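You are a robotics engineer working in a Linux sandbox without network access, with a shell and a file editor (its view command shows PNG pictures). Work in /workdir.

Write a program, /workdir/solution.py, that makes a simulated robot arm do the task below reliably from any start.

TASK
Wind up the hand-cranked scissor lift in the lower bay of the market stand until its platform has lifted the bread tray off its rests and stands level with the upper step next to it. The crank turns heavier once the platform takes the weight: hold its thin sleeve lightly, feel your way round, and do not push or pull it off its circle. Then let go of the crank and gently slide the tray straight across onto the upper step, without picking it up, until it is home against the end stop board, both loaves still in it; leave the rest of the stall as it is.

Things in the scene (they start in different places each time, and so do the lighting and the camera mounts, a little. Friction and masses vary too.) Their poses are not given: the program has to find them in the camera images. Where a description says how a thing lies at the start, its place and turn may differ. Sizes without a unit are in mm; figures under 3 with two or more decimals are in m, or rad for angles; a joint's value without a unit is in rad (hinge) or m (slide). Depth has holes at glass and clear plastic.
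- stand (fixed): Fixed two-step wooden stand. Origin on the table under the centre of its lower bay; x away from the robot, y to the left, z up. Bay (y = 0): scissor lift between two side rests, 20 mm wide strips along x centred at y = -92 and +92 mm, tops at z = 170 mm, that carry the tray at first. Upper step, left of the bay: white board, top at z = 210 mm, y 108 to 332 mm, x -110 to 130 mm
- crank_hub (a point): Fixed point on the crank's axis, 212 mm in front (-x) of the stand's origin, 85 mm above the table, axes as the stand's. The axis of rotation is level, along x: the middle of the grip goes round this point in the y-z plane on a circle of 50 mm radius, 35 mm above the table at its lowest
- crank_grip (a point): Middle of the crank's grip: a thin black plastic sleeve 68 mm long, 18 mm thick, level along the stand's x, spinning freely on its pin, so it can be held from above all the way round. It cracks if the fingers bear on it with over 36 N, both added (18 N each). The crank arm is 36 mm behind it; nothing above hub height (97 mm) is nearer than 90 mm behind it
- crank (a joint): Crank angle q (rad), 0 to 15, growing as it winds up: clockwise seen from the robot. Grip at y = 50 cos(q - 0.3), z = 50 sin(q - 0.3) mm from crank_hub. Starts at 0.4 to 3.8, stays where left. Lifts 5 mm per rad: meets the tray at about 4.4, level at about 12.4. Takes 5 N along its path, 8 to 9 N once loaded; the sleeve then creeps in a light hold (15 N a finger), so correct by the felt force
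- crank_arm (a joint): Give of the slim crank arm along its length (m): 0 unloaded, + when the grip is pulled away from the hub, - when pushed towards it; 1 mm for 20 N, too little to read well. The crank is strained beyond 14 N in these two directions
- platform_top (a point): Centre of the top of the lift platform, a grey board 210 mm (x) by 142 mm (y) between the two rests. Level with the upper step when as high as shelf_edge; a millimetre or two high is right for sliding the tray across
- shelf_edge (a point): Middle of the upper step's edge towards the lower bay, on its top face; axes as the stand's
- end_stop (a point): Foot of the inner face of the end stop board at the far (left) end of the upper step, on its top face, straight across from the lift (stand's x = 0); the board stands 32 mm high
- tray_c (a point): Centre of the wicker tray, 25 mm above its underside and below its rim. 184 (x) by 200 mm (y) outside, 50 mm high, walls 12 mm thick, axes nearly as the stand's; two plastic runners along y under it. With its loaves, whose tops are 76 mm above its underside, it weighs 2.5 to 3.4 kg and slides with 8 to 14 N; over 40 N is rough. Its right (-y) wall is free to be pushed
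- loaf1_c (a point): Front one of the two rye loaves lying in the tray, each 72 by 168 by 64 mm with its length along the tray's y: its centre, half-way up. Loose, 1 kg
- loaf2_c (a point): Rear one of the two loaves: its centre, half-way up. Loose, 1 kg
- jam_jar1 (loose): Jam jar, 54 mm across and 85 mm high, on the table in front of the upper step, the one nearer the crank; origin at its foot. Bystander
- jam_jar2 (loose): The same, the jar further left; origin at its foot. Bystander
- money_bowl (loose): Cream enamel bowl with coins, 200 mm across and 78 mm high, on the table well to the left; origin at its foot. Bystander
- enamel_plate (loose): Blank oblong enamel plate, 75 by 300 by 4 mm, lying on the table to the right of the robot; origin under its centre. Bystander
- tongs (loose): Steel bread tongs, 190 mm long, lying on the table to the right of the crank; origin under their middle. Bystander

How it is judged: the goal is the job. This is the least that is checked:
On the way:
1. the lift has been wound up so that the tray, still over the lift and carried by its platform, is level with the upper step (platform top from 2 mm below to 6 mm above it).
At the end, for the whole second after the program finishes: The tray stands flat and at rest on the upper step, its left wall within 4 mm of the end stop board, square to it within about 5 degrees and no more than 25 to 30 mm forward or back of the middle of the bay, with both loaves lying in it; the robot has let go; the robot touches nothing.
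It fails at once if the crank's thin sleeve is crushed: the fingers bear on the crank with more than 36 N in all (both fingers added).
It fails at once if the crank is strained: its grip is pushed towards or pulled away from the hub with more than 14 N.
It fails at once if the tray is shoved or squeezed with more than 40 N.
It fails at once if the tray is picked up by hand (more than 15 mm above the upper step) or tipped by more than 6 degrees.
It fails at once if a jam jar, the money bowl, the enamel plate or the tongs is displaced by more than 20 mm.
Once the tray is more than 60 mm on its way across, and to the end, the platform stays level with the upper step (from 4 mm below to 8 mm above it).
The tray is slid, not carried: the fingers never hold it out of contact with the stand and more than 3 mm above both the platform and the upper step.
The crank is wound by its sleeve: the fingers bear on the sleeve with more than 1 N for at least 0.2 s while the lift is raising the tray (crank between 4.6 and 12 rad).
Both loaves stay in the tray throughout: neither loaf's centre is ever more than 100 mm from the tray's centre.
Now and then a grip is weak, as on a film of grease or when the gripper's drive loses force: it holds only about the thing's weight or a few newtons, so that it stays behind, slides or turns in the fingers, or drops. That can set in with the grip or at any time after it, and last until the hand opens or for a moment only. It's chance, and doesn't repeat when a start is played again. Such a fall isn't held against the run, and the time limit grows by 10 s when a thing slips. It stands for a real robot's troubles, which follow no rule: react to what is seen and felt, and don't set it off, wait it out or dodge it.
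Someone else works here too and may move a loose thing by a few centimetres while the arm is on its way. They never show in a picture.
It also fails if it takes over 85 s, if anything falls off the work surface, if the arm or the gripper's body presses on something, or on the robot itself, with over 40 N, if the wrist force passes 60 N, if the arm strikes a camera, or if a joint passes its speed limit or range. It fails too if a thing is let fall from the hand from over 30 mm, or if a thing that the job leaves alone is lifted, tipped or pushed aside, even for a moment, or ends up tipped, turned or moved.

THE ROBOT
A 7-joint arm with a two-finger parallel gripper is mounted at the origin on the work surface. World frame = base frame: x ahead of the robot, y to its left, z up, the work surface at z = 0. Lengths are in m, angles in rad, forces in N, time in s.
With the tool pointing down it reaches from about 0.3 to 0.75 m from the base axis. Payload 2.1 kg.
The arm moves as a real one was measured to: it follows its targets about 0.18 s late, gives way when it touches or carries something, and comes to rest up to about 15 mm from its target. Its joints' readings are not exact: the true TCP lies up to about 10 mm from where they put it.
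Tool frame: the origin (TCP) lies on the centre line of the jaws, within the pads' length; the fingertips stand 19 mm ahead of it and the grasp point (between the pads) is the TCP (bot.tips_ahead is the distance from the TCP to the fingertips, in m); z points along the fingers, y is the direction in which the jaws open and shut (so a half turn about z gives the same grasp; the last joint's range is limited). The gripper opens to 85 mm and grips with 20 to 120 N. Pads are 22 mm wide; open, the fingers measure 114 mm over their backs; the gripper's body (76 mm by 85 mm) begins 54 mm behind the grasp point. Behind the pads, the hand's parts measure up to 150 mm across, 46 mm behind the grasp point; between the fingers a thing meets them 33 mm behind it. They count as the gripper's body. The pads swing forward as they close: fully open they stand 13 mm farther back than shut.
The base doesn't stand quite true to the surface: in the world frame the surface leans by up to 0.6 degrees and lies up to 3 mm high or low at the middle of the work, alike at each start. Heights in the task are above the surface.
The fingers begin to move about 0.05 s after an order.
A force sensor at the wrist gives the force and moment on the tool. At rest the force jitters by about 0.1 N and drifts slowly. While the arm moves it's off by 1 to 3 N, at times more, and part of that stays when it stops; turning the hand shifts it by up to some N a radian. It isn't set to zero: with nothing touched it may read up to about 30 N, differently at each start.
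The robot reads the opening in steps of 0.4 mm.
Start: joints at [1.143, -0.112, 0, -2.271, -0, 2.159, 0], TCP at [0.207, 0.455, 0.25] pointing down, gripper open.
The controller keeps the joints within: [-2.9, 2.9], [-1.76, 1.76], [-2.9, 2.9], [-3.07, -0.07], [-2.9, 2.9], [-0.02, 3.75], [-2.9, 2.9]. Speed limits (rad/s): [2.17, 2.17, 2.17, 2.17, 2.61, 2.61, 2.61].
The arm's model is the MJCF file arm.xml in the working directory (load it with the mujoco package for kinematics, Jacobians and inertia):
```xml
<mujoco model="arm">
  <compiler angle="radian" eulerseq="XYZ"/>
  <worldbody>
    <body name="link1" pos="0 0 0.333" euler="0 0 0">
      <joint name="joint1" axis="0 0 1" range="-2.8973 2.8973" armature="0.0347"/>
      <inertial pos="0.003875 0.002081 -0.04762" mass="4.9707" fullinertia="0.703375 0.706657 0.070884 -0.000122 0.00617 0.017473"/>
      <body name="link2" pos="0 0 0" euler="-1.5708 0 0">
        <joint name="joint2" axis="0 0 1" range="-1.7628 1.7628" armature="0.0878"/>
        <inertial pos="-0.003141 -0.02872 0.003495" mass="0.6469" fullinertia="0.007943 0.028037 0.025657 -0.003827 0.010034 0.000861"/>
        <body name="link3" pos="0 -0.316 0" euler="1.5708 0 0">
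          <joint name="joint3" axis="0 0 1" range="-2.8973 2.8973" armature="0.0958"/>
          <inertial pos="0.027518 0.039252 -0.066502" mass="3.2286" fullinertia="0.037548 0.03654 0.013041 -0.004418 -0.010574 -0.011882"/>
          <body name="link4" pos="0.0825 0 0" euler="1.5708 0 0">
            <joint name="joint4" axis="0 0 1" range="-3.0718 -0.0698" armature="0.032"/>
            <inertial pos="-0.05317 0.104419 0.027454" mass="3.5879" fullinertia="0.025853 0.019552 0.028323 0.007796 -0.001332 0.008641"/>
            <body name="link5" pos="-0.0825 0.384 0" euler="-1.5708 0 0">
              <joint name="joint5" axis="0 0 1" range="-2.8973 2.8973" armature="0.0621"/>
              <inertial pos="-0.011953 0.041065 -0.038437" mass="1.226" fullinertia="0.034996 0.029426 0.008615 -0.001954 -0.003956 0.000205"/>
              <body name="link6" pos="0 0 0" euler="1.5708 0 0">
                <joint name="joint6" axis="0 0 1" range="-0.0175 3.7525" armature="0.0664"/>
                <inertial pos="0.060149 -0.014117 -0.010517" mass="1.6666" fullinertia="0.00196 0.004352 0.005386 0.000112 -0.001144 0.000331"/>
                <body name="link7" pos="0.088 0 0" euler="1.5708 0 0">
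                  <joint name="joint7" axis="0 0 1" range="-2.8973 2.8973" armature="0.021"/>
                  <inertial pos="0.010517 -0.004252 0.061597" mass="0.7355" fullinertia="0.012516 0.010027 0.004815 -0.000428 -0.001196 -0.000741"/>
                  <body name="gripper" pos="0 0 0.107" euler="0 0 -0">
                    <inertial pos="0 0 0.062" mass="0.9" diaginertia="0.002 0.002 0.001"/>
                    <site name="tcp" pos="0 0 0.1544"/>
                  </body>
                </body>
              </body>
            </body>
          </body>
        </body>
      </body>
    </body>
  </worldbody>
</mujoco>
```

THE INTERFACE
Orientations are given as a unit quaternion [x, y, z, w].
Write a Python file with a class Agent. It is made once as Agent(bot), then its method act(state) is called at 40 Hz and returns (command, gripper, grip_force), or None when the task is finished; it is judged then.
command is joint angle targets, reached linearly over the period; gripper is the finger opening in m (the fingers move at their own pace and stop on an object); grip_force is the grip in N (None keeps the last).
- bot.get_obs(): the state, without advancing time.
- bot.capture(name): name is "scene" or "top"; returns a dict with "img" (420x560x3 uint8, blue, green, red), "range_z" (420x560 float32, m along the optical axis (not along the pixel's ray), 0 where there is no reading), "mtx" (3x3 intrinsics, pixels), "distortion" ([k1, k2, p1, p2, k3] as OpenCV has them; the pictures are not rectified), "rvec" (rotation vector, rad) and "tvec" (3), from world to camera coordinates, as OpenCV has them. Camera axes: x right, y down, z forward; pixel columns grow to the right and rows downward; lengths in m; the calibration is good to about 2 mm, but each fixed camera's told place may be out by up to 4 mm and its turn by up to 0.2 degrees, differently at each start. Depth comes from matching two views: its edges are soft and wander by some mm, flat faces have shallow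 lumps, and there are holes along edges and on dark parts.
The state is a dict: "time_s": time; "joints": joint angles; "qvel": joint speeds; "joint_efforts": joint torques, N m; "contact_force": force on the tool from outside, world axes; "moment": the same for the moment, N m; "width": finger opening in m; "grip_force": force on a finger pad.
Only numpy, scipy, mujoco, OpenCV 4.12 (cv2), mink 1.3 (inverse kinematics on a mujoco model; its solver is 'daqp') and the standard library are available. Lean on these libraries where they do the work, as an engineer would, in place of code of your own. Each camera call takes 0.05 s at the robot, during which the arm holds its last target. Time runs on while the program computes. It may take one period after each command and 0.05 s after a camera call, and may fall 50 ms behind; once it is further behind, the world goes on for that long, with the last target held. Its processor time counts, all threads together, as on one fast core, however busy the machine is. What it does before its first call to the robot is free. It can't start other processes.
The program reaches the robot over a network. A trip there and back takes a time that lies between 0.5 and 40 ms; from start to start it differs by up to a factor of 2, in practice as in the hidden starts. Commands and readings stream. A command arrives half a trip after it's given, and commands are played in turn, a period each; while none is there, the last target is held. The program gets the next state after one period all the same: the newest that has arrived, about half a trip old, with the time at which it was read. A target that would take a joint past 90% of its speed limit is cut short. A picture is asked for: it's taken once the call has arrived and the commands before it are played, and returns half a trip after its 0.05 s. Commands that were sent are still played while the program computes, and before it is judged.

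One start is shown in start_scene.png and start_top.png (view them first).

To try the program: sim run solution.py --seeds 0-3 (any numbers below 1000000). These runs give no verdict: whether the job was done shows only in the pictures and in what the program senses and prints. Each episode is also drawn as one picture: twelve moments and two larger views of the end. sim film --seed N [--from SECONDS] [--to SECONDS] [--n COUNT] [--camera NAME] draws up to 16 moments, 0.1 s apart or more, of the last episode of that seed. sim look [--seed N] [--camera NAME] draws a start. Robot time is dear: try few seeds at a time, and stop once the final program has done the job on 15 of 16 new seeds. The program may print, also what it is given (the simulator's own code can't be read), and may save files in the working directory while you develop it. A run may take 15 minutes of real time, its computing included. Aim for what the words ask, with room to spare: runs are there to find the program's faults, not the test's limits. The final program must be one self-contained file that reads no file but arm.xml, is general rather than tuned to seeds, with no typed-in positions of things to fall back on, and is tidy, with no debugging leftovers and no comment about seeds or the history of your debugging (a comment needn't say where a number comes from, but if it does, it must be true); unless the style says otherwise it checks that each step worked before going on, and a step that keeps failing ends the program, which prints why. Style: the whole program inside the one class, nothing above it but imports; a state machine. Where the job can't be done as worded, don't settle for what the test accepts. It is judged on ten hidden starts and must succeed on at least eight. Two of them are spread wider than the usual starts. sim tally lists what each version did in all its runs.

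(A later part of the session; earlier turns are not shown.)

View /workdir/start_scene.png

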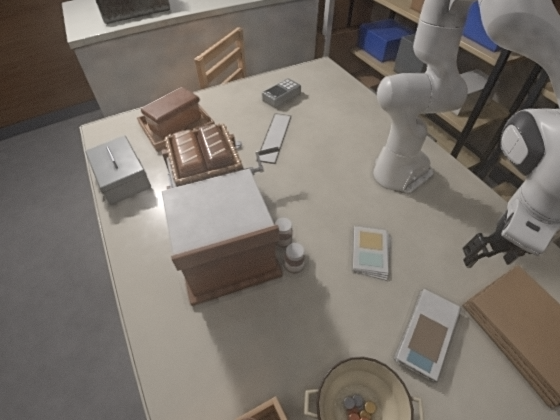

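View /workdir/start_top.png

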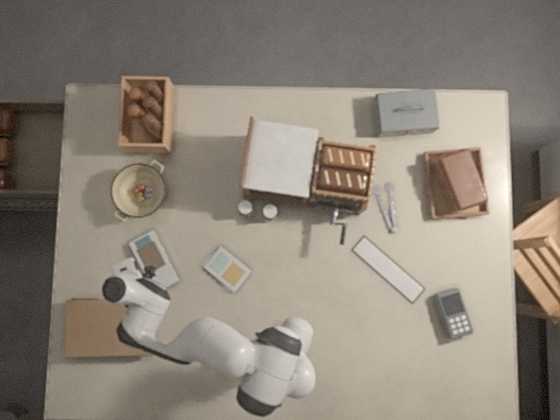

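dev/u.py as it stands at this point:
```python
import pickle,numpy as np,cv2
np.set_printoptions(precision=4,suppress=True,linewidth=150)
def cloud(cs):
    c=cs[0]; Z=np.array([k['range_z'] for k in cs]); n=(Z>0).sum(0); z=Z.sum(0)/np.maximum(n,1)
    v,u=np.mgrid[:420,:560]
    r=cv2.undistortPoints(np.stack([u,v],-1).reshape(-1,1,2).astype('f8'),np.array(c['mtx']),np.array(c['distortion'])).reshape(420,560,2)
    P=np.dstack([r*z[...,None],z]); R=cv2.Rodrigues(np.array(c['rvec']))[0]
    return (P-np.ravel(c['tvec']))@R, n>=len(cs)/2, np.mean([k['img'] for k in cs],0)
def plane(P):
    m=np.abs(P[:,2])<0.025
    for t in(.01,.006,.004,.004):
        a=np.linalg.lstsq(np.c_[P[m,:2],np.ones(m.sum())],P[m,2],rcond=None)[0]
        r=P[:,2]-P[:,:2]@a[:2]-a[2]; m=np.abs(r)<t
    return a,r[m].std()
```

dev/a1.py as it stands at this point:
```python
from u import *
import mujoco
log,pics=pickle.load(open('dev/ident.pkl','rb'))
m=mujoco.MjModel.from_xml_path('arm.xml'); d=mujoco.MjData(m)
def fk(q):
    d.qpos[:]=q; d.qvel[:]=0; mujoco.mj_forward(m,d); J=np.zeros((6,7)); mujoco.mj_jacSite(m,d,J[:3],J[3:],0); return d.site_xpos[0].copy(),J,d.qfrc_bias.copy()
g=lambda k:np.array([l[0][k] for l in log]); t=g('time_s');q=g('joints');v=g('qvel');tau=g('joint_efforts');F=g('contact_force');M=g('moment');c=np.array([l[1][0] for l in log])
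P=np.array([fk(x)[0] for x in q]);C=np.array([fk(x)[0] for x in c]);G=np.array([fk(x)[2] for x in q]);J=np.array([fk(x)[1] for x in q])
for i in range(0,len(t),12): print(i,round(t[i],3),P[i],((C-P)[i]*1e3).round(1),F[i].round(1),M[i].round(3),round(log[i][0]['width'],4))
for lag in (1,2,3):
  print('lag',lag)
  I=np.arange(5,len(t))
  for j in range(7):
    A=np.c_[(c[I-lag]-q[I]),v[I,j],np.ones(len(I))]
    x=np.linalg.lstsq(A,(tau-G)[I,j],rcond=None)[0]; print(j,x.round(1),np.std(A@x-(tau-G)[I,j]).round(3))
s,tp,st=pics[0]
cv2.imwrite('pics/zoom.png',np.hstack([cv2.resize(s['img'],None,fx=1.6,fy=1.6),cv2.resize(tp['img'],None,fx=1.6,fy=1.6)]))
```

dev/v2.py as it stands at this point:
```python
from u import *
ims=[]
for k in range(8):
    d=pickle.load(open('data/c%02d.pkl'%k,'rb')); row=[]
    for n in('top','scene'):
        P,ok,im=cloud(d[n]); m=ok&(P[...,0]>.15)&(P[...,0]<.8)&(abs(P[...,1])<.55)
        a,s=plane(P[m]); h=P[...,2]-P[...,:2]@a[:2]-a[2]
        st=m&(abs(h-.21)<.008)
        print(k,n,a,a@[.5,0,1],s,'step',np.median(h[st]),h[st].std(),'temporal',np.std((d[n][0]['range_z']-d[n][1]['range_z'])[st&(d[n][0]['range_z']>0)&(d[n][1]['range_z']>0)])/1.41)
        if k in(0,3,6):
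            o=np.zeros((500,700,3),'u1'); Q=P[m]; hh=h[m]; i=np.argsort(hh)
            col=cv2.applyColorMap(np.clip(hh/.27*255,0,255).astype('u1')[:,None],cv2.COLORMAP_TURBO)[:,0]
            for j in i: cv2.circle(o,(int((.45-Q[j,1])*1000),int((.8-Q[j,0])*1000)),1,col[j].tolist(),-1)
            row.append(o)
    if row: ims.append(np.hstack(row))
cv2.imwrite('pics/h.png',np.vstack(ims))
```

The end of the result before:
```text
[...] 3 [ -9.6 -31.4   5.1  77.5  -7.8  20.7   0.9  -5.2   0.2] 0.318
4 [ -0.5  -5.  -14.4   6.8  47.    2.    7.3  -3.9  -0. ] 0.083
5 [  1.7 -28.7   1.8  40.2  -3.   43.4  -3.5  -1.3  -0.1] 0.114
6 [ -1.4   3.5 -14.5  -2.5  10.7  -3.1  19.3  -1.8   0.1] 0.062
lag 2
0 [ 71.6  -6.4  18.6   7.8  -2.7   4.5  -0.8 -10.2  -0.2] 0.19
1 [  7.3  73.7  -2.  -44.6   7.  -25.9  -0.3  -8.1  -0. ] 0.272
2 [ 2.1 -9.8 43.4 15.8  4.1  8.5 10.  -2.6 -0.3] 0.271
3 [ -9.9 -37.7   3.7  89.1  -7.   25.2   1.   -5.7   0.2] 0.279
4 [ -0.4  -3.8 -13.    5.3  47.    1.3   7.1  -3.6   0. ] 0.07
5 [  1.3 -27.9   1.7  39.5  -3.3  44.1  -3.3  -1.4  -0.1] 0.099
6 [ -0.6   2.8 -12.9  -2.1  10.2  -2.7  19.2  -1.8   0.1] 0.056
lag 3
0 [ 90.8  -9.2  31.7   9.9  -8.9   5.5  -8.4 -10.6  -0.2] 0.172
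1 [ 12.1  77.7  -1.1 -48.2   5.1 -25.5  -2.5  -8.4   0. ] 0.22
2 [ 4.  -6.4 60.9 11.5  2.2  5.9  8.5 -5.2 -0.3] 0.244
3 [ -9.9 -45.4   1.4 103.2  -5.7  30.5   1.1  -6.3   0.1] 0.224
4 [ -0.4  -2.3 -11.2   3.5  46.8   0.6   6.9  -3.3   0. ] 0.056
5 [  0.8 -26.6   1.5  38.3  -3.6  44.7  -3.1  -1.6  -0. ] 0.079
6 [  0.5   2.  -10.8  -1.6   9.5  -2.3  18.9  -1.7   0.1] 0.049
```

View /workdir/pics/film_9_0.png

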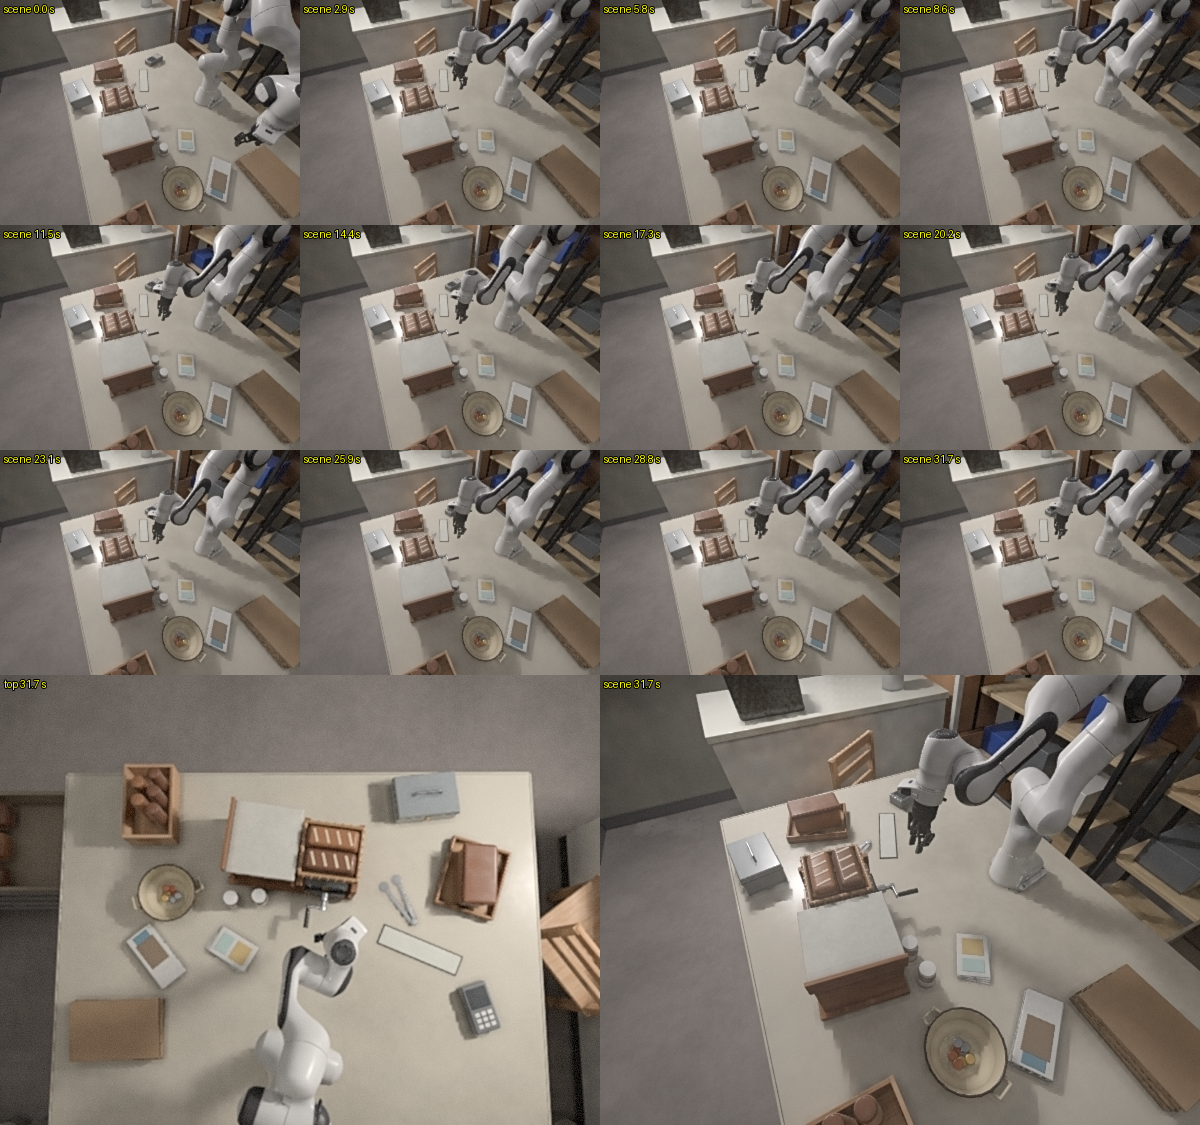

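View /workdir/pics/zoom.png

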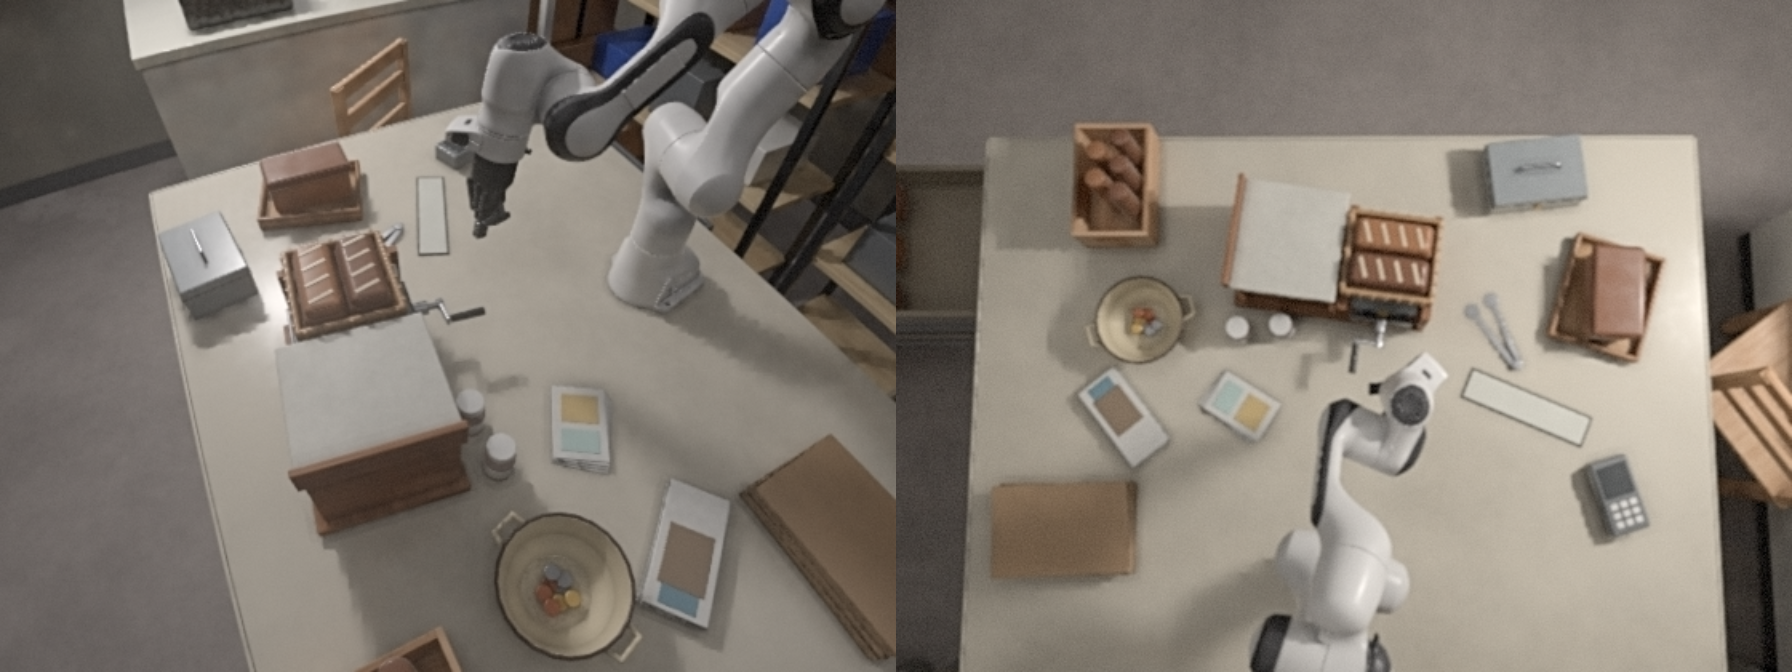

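```bash
cd /workdir; cat > dev/a2.py <<'E'
exec(open('dev/a1.py').read().split('for i in range(0,len')[0])
I=np.arange(8,len(t))
for lag in (1,2,3,3.5,4,4.5,5,6):
    l=int(lag); f=lag-l; e=(1-f)*c[I-l]+f*c[I-l-1]-q[I]; rows=[]
    for i,k in enumerate(I):
        Jp,Jr=J[k][:3],J[k][3:]
        rows.append(np.c_[np.diag(e[i]),Jp.T@Jp@e[i],Jr.T@Jr@e[i],-np.diag(v[k]),-Jp.T@Jp@v[k],-Jr.T@Jr@v[k],np.eye(7)])
    A=np.vstack(rows); b=(tau-G)[I].ravel(); x=np.linalg.lstsq(A,b,rcond=None)[0]; print(lag,x.round(1),np.std(A@x-b).round(3))
for j in range(7):
    s=np.arange(365,1000); print(j,[np.mean((tau-G)[s,j][v[s,j]*g_>.015]).round(2) for g_ in(1,-1)])
K=np.diag([40,30,50,25,35,25,10.])+J[500].T@np.diag([400]*3+[15]*3)@J[500]
print(np.linalg.inv(J[500][:3]@np.linalg.inv(K)@J[500][:3].T))
E
python dev/a2.py
```

```text
1 [ 50.6  39.   31.8  24.4  36.8  23.9  12.9 152.8   2.3   9.3   7.1  -1.2   4.9   4.8   3.8   2.   19.1   0.6  -0.1  -0.1  -0.2   0.3  -0.    0.1
  -0. ] 0.272
2 [ 53.6  39.8  37.7  26.1  36.8  24.1  12.6 187.3   4.3   8.6   6.8   0.4   5.2   4.1   3.3   1.7  20.5   0.8  -0.   -0.1  -0.2   0.2  -0.    0.1
  -0. ] 0.24
3 [ 55.1  40.5  46.4  27.9  36.9  23.9  12.1 225.8   6.4   7.5   6.5   2.7   5.5   3.3   2.5   1.3  20.7   0.9  -0.    0.   -0.2   0.   -0.    0.
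  -0. ] 0.201
3.5 [ 55.1  41.3  55.7  29.   36.9  23.9  11.8 253.9   7.6   6.8   6.5   4.9   5.8   3.    2.1   1.1  21.2   0.9  -0.    0.1  -0.2  -0.   -0.   -0.
  -0. ] 0.165
4 [ 55.3  41.1  59.9  29.8  36.8  23.4  11.6 265.5   8.5   6.2   6.2   6.1   5.9   2.6   1.7   0.9  19.1   0.9  -0.    0.1  -0.3  -0.1   0.   -0.
  -0. ] 0.152
4.5 [ 55.   41.2  62.1  30.7  36.8  23.1  11.4 276.3   9.2   5.5   5.8   6.5   5.9   2.1   1.2   0.7  16.7   0.8  -0.    0.2  -0.3  -0.1   0.   -0.
  -0. ] 0.164
5 [ 54.8  40.4  55.5  31.   36.7  22.6  11.5 264.6   9.1   4.8   5.    5.1   5.6   1.5   0.9   0.7  12.1   0.8  -0.    0.1  -0.2  -0.1   0.   -0.
  -0. ] 0.203
6 [ 54.   39.1  46.6  31.3  36.5  22.1  11.8 245.8   8.8   3.4   3.6   1.9   4.8   0.3   0.2   0.5   4.1   0.6  -0.    0.1  -0.2  -0.    0.   -0.
   0. ] 0.254
0 [np.float64(0.5), np.float64(-1.11)]
1 [np.float64(0.6), np.float64(-1.77)]
2 [np.float64(0.67), np.float64(-0.89)]
3 [np.float64(1.75), np.float64(-0.18)]
4 [np.float64(0.8), np.float64(-0.93)]
5 [np.float64(0.7), np.float64(-0.43)]
6 [np.float64(0.51), np.float64(-0.51)]
[[ 989.2854  -54.6559 -526.0371]
 [ -54.6559  669.3572   95.374 ]
 [-526.0371   95.374  1048.7403]]
```

```bash
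cd /workdir; cat > solution.py <<'E'
import cv2
import mink
import mujoco
import numpy as np
from scipy.optimize import least_squares
from scipy.spatial.transform import Rotation, Slerp


class Agent:
    """Winds the scissor lift level with the upper step, then slides the tray home.

    A state machine: each state is a generator that yields one command per control
    period and returns the name of the next state. Positions and forces are in the
    stand's frame unless said otherwise.
    """

    DT = 0.025
    TRIES = 5                   # failures of one step that end the program

    # The stall, in the stand's frame.
    STEP_X = (-0.110, 0.130)
    STEP_Y = (0.108, 0.332)
    STEP_Z = 0.210
    STOP_HEIGHT = 0.032
    REST_Z = 0.170
    HUB = np.array([-0.212, 0.0, 0.085])
    RADIUS = 0.050
    PHASE = 0.3                 # crank angle at which the grip is straight left of the hub
    START_ANGLES = (0.4, 3.8)
    LEVEL_ANGLE = 12.4
    LIFT_PER_RAD = 0.005
    SLEEVE = 0.018
    TRAY_LENGTH = 0.200
    LOAF_TOP = 0.076

    # The arm's measured lag and stiffness (per joint, and at the hand).
    LAG = 0.18
    JOINT_STIFFNESS = np.diag([50.0, 38.0, 55.0, 28.0, 36.0, 24.0, 11.0])
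    HAND_STIFFNESS = np.diag([350.0] * 3 + [12.0] * 3)

    # How the job is done.
    LOOKOUT = np.array([-0.22, -0.22, 0.30])    # hides the stand from neither camera
    CRANK_GRASP = Rotation.from_euler("xy", [180, -12], degrees=True)
    GRASP_SHIFT = np.array([-0.008, 0.0, 0.0])  # keeps the hand off the crank arm
    OPEN = 0.065
    HOLD = 15.0                 # N on each finger
    WIND_SPEED = 0.7            # rad/s
    PROUD = 0.0015              # platform above the step, for sliding

    def __init__(self, bot):
        self.bot = bot
        self.model = mujoco.MjModel.from_xml_path("arm.xml")
        self.planned = mink.Configuration(self.model)
        self.actual = mink.Configuration(self.model)
        self.hand_task = mink.FrameTask("tcp", "site", 1.0, 1.0)
        self.elbow_task = mink.PostureTask(self.model, [0, 0, 0.05, 0, 0, 0, 0])
        self.elbow_task.set_target(np.zeros(7))
        self.rays = {}
        self.frames = {}                # the stand's origin and axes as each camera sees them
        self.origin, self.axes = np.zeros(3), Rotation.identity()
        self.force_zero = np.zeros(3)
        self.force = np.zeros(3)
        self.effort = np.zeros(3)       # force the arm is made to add by offsetting its targets
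        self.opening = 0.085
        self.failures = {}
        self.machine = self.run()

    def act(self, state):
        self.obs = state
        self.actual.update(state["joints"])
        self.tcp = self.hand_pose(self.actual)[0]
        felt = self.axes.inv().apply(state["contact_force"]) - self.force_zero
        self.force += 0.5 * (felt - self.force)
        return next(self.machine, None)

    def run(self):
        state = "survey"
        while state != "done":
            print(f"{self.obs['time_s']:5.1f} s  {state}")
            state = yield from getattr(self, state)()

    def retry(self, step, why, state):
        """Count a failure of a step: go on to `state`, or give up if it keeps failing."""
        self.failures[step] = self.failures.get(step, 0) + 1
        print(f"         {step}: {why}")
        if self.failures[step] < self.TRIES:
            return state
        print(f"Giving up: '{step}' failed {self.TRIES} times, last because {why}.")
        return "done"

    # ---------------------------------------------------------------- states

#STATES
    # ---------------------------------------------------------------- motion

    def hand_pose(self, configuration):
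        pose = configuration.get_transform_frame_to_world("tcp", "site")
        turn = Rotation.from_matrix(pose.rotation().as_matrix())
        return self.axes.inv().apply(pose.translation() - self.origin), self.axes.inv() * turn

    def command(self):
        """Joint targets that put the hand at its goal and make it add `self.effort` there."""
        turn = mink.SO3.from_matrix((self.axes * self.goal_turn).as_matrix())
        place = self.origin + self.axes.apply(self.goal)
        self.hand_task.set_target(mink.SE3.from_rotation_and_translation(turn, place))
        for _ in range(2):
            step = mink.solve_ik(self.planned, [self.hand_task, self.elbow_task], 1.0, "daqp", 1e-4)
            self.planned.integrate_inplace(step, 1.0)
        jac = np.zeros((6, 7))
        mujoco.mj_jacSite(self.model, self.planned.data, jac[:3], jac[3:], self.model.site("tcp").id)
        stiffness = self.JOINT_STIFFNESS + jac.T @ self.HAND_STIFFNESS @ jac
        offset = np.linalg.solve(stiffness, jac[:3].T @ self.axes.apply(self.effort))
        return self.planned.q + offset, self.opening, self.HOLD

    def wait(self, seconds):
        for _ in range(round(seconds / self.DT)):
            yield self.command()

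    def move(self, place, turn=None, speed=0.25, guard=np.inf):
        """Smooth straight move. Stops and returns False if the felt force passes `guard`."""
        start, effort = self.goal.copy(), self.effort.copy()
        turn = self.goal_turn if turn is None else turn
        slerp = Slerp([0, 1], Rotation.concatenate([self.goal_turn, turn]))
        seconds = max(np.linalg.norm(place - start) / speed, (turn * self.goal_turn.inv()).magnitude() / 0.9, 0.4)
        for u in np.linspace(0, 1, int(seconds / self.DT) + 1)[1:]:
            u = 0.5 - 0.5 * np.cos(np.pi * u)
            self.goal, self.goal_turn = start + u * (place - start), slerp(u)
            self.effort = (1 - u) * effort
            if np.linalg.norm(self.force) > guard:
                self.goal = self.tcp.copy()
                return False
            yield self.command()
        return True

    def settle(self, tolerance=0.0015):
        """Work off what friction and sag leave of the last move."""
        yield from self.wait(0.25)
        for _ in range(50):
            error = self.goal - self.tcp
            if np.abs(error).max() < tolerance:
                break
            self.effort = np.clip(self.effort + 2200 * error * self.DT, -10, 10)
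            yield self.command()

    def tare(self):
        yield from self.wait(0.15)
        readings = []
        for _ in range(8):
            readings.append(self.obs["contact_force"])
            yield self.command()
        self.force_zero = self.axes.inv().apply(np.mean(readings, axis=0))
        self.force = np.zeros(3)

    def grip_place(self, angle):
        angle = np.asarray(angle) - self.PHASE
        return self.HUB + self.RADIUS * np.stack([0 * angle, np.cos(angle), np.sin(angle)], axis=-1)

    # ---------------------------------------------------------------- vision

    def look(self, name, count=3):
        """Average some pictures; adds each pixel's world point (NaN without depth)."""
        shots = [self.bot.capture(name) for _ in range(count)]
        view = {key: np.asarray(shots[0][key], float) for key in ("mtx", "distortion", "rvec", "tvec")}
        if name not in self.rays:
            rows, cols = np.indices(shots[0]["range_z"].shape, dtype=np.float32)
            flat = cv2.undistortPoints(np.dstack([cols, rows]).reshape(-1, 1, 2), view["mtx"], view["distortion"])
            self.rays[name] = np.dstack([flat.reshape(*rows.shape, 2), np.ones_like(rows)])
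        depths = np.array([shot["range_z"] for shot in shots])
        seen = (depths > 0).sum(axis=0)
        depth = np.where(2 * seen >= count, depths.sum(axis=0) / np.maximum(seen, 1), np.nan)
        turn = cv2.Rodrigues(view["rvec"])[0]
        view["name"] = name
        view["eye"] = -view["tvec"].ravel() @ turn
        view["points"] = (self.rays[name] * depth[..., None]) @ turn + view["eye"]
        view["img"] = np.mean([shot["img"] for shot in shots], axis=0, dtype=np.float32)
        return view

    @staticmethod
    def sample(view, image, points):
        """Values of a camera-sized image where the world points fall."""
        pixels = cv2.projectPoints(points.reshape(-1, 3), view["rvec"], view["tvec"], view["mtx"], view["distortion"])[0]
        values = cv2.remap(image, pixels.astype(np.float32), None, cv2.INTER_LINEAR)
        return values.reshape(points.shape[:-1] + image.shape[2:])

    def stand_points(self, view):
        origin, axes = self.frames[view["name"]]
        return (view["points"] - origin) @ axes

    @staticmethod
    def fit_table(view):
        """Coefficients (a, b, c) of the table top z = a x + b y + c within the arm's reach."""
        points = view["points"][::2, ::2].reshape(-1, 3)
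        points = points[(points[:, 0] > 0.15) & (np.hypot(points[:, 0], points[:, 1]) < 0.85)]
        terms = np.c_[points[:, :2], np.ones(len(points))]
        table = np.zeros(3)
        for band in (0.025, 0.010, 0.006, 0.004, 0.004):
            near = np.abs(points[:, 2] - terms @ table) < band
            table = np.linalg.lstsq(terms[near], points[near, 2], rcond=None)[0]
        return table

    @staticmethod
    def frame_on(table, pose):
        """Origin and axes of a frame standing on the table at pose (x, y, yaw)."""
        up = np.array([-table[0], -table[1], 1.0])
        ahead = np.array([np.cos(pose[2]), np.sin(pose[2]), 0.0])
        ahead[2] = table[:2] @ ahead[:2]
        axes = np.column_stack([ahead, np.cross(up, ahead), up])
        return np.append(pose[:2], table @ [pose[0], pose[1], 1]), axes / np.linalg.norm(axes, axis=0)

    def find_step(self, view, table):
        """Rough pose of the stand, from the pale board at the upper step's height."""
        points, img = view["points"], view["img"]
        level = np.abs(points[..., 2] - points[..., :2] @ table[:2] - table[2] - self.STEP_Z) < 0.012
        mask = (level & (img.min(axis=2) > 0.7 * img.max(axis=2))).astype(np.uint8)
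        mask = cv2.morphologyEx(mask, cv2.MORPH_CLOSE, np.ones((3, 3)))
        mask = cv2.morphologyEx(mask, cv2.MORPH_OPEN, np.ones((7, 7)))
        count, labels = cv2.connectedComponents(mask)
        for label in range(1, count):
            centre, size, angle = cv2.minAreaRect(points[(labels == label) & level][:, :2].astype(np.float32))
            if 0.19 < min(size) and max(size) < 0.28:
                yaw = np.radians((angle + 45) % 90 - 45)
                middle = Rotation.from_euler("z", yaw).apply([np.mean(self.STEP_X), np.mean(self.STEP_Y), 0])
                return np.append(centre - middle[:2], yaw)
        return None

    def refine_stand(self, view, table, pose):
        """Fit the upper step's outline to the edges in a picture."""
        (x0, x1), (y0, y1), z = self.STEP_X, self.STEP_Y, self.STEP_Z
        # From beyond the end stop, the board's top hides its foot.
        origin, axes = self.frame_on(table, pose)
        stop_z = z + self.STOP_HEIGHT * ((view["eye"] - origin) @ axes[:, 1] > y1)
        sides = [([x0, y0, z], [x0, y1, z], [-1, 0, 0]), ([x1, y0, z], [x1, y1, z], [1, 0, 0]),
                 ([x0, y0, z], [x1, y0, z], [0, -1, 0]), ([x0, y1, stop_z], [x1, y1, stop_z], [0, 1, 0])]
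        spots = np.concatenate([np.linspace(a, b, 50)[5:-5] for a, b, _ in sides]).reshape(-1, 5, 3)
        normals = np.repeat([n for _, _, n in sides], 8, axis=0)
        middles = spots.mean(axis=1)
        slopes = np.c_[normals[:, :2], np.cross(middles, normals)[:, 2]]
        for reach in (0.016, 0.007, 0.005):
            origin, axes = self.frame_on(table, pose)
            across = np.arange(-reach, reach + 1e-6, 0.0005)
            lines = spots[:, :, None] + across[:, None] * normals[:, None, None]
            colours = self.sample(view, cv2.GaussianBlur(view["img"], (0, 0), 0.6), origin + lines @ axes.T).mean(axis=1)
            edge = np.linalg.norm(colours[:, 6:] - colours[:, :-6], axis=2)
            shifts = across[3:-3][edge.argmax(axis=1)]
            weights = np.minimum(edge.max(axis=1) / 25, 1)
            change = least_squares(lambda d: weights * (slopes @ d - shifts), np.zeros(3),
                                   loss="soft_l1", f_scale=0.001).x
            pose = pose + np.append(axes[:2, :2] @ change[:2], change[2])
        return pose

    def find_crank(self, views, low, high):
        """Crank angle in [low, high] at which a dark bar at the sleeve's depth is seen, or None."""
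        angles = np.arange(low, high, 0.02)
        sleeve = self.grip_place(angles)[:, None] + np.outer(np.linspace(-0.027, 0.027, 12), [1, 0, 0])
        score = np.zeros(len(angles))
        for view in views:
            origin, axes = self.frames[view["name"]]
            middle = origin + sleeve @ axes.T
            side = np.cross(middle - view["eye"], axes[:, 0])
            side /= np.linalg.norm(side, axis=-1, keepdims=True)
            light = np.log(view["img"].mean(axis=2) + 10)
            at = lambda shift: self.sample(view, light, middle + shift * side)
            dark = np.minimum(at(0.016), at(-0.016)) - (at(-0.004) + at(0.0) + at(0.004)) / 3
            ranges = np.linalg.norm(view["points"] - view["eye"], axis=2).astype(np.float32)
            miss = self.sample(view, ranges, middle) - np.linalg.norm(middle - view["eye"], axis=-1)
            near = np.nan_to_num(np.exp(-(miss / 0.03) ** 2), nan=0.5)
            score += (np.maximum(dark, 0) * (0.3 + 0.7 * near)).mean(axis=1)
        self.dbg = score, angles
        if score.max() < 0.2:
            return None
        peak = (np.abs(angles - angles[score.argmax()]) < 0.4) * np.maximum(score - 0.7 * score.max(), 0)
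        return np.average(angles, weights=peak)

    def find_tray(self, view, floor):
        """Centre (x, y) and yaw of the tray standing at height `floor`, or None."""
        points = self.stand_points(view)
        x, y, z = np.moveaxis(points, -1, 0)
        solid = (np.abs(x) < 0.15) & (y > -0.16) & (y < self.STEP_Y[1]) & (z > floor + 0.035) & (z < floor + 0.1)
        mask = cv2.morphologyEx(solid.astype(np.uint8), cv2.MORPH_CLOSE, np.ones((3, 3)))
        solid &= cv2.morphologyEx(mask, cv2.MORPH_OPEN, np.ones((9, 9))) > 0
        if solid.sum() < 500:
            return None
        centre, size, angle = cv2.minAreaRect(points[solid][:, :2].astype(np.float32))
        self.dbg = size
        if min(size) < 0.16 or max(size) > 0.23:
            return None
        return np.append(centre, np.radians((angle + 45) % 90 - 45))

    def loaf_height(self, view):
        """Height of the loaves' tops in the lower bay over the upper step, or None."""
        x, y, z = np.moveaxis(self.stand_points(view), -1, 0)
        bread = z[(np.abs(x) < 0.07) & (np.abs(y) < 0.055) & (z > self.REST_Z + 0.04) & (z < self.STEP_Z + 0.11)]
        step = z[(np.abs(x) < 0.08) & (np.abs(y - 0.19) < 0.05) & (np.abs(z - self.STEP_Z) < 0.015)]
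        if min(len(bread), len(step)) < 200:
            return None
        return np.percentile(bread, 65) - np.median(step)
E
cat > dev/t1.py <<'E'
from u import *
import sys,time,glob; sys.path.insert(0,'.')
from solution import Agent
class B:
    def __init__(s,d): s.d=d; s.i=0
    def capture(s,n): s.i+=1; return s.d[n][s.i%4]
ims=[]
for f in sorted(glob.glob('data/c*.pkl')):
    a=Agent(B(pickle.load(open(f,'rb')))); t0=time.process_time()
    V=[a.look('top',4),a.look('scene')]; T=[a.fit_table(v) for v in V]; p=a.find_step(V[0],T[0])
    ps=[a.refine_stand(v,t,p) for v,t in zip(V,T)]
    for v,t,q in zip(V,T,ps): a.frames[v['name']]=a.frame_on(t,q)
    c=a.find_crank(V,.2,4); sc,an=a.dbg; r=[]
    for v in V: r.append((a.find_crank([v],-1,5.3) or 0,a.dbg[0].max()))
    print(f,p,ps[0]-p,ps[1]-p,'crank %.2f %.2f second %.2f'%(c,sc.max(),sc[abs(an-c)>.8].max()),np.round(r,2).ravel(),'loaf',np.array([a.loaf_height(v) for v in V])*1e3,a.find_tray(V[0],.18),np.round(a.dbg,3),round(time.process_time()-t0,2))
    row=[]
    for v in V:
        o,A=a.frames[v['name']]; pr=lambda P:cv2.projectPoints(o+np.array(P)@A.T,v['rvec'],v['tvec'],v['mtx'],v['distortion'])[0].reshape(-1,2)
        h=pr([a.HUB])[0].astype(int)-30; im=cv2.resize(v['img'][h[1]:h[1]+60,h[0]:h[0]+60].astype('u1'),None,fx=6,fy=6,interpolation=cv2.INTER_CUBIC)
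        for x in pr([a.grip_place(c)+[s,0,0] for s in(-.034,0,.034)]+[a.HUB+[.04,0,0]]): cv2.circle(im,((x-h+.5)*6).astype(int).tolist(),3,(0,0,255),-1)
        row.append(im)
    ims.append(np.hstack(row))
cv2.imwrite('pics/h.png',np.vstack([np.hstack(ims[i:i+2]) for i in range(0,8,2)]))
E
python dev/t1.py
```

View /workdir/pics/h.png

```text
data/c00.pkl [ 0.6328 -0.1053 -0.1346] [-0.0047  0.     -0.0118] [-0.0082  0.0011 -0.0126] crank 0.49 1.30 second 0.00 [0.35 0.52 0.52 0.84] loaf [32.7612 34.4362] None [0.156 0.167] 0.14
data/c01.pkl [ 0.6285 -0.1268 -0.1155] [-0.0044 -0.0008 -0.0106] [-0.0102  0.0056 -0.0102] crank 1.56 1.92 second 0.33 [1.53 0.65 1.59 1.3 ] loaf [31.3663 34.0013] None [0.408 0.159] 0.14
data/c02.pkl [ 0.6356 -0.2074  0.0149] [-0.     -0.0042  0.0086] [ 0.0001  0.0057 -0.0027] crank 0.50 1.59 second 0.01 [0.28 0.7  0.52 0.97] loaf [32.3592 34.994 ] None [0.16  0.289] 0.15
data/c03.pkl [ 0.6426 -0.0818  0.1243] [0.0008 0.0003 0.0111] [ 0.0075 -0.0053  0.0139] crank 2.94 1.49 second 0.35 [2.91 0.75 2.93 0.75] loaf [34.5287 34.4154] None [0.153 0.169] 0.15
data/c04.pkl [ 0.6366 -0.128  -0.1194] [-0.0063 -0.0014 -0.0126] [ 0.0002  0.0064 -0.0013] crank 2.72 1.49 second 0.16 [2.72 0.61 2.71 0.89] loaf [34.9015 34.5794] None [0.154 0.165] 0.15
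data/c05.pkl [ 0.6327 -0.0863 -0.0756] [-0.0035 -0.0025 -0.0055] [-0.0022  0.0024 -0.0053] crank 1.11 1.49 second 0.00 [1.06 0.62 1.13 0.96] loaf [32.544  33.9346] None [0.153 0.165] 0.15
data/c06.pkl [ 0.6425 -0.0207 -0.065 ] [-0.0006 -0.0023 -0.0027] [ 0.0029 -0.0004  0.0008] crank 2.29 1.89 second 0.45 [2.29 0.79 2.31 1.1 ] loaf [33.003  34.1257] None [0.168 0.16 ] 0.15
data/c07.pkl [ 0.6498 -0.1328 -0.0092] [-0.0079 -0.0011 -0.0304] [-0.0005  0.0071 -0.0268] crank 2.50 1.45 second 0.12 [2.5  0.56 2.51 0.9 ] loaf [32.6411 34.4822] None [0.153 0.175] 0.15
```

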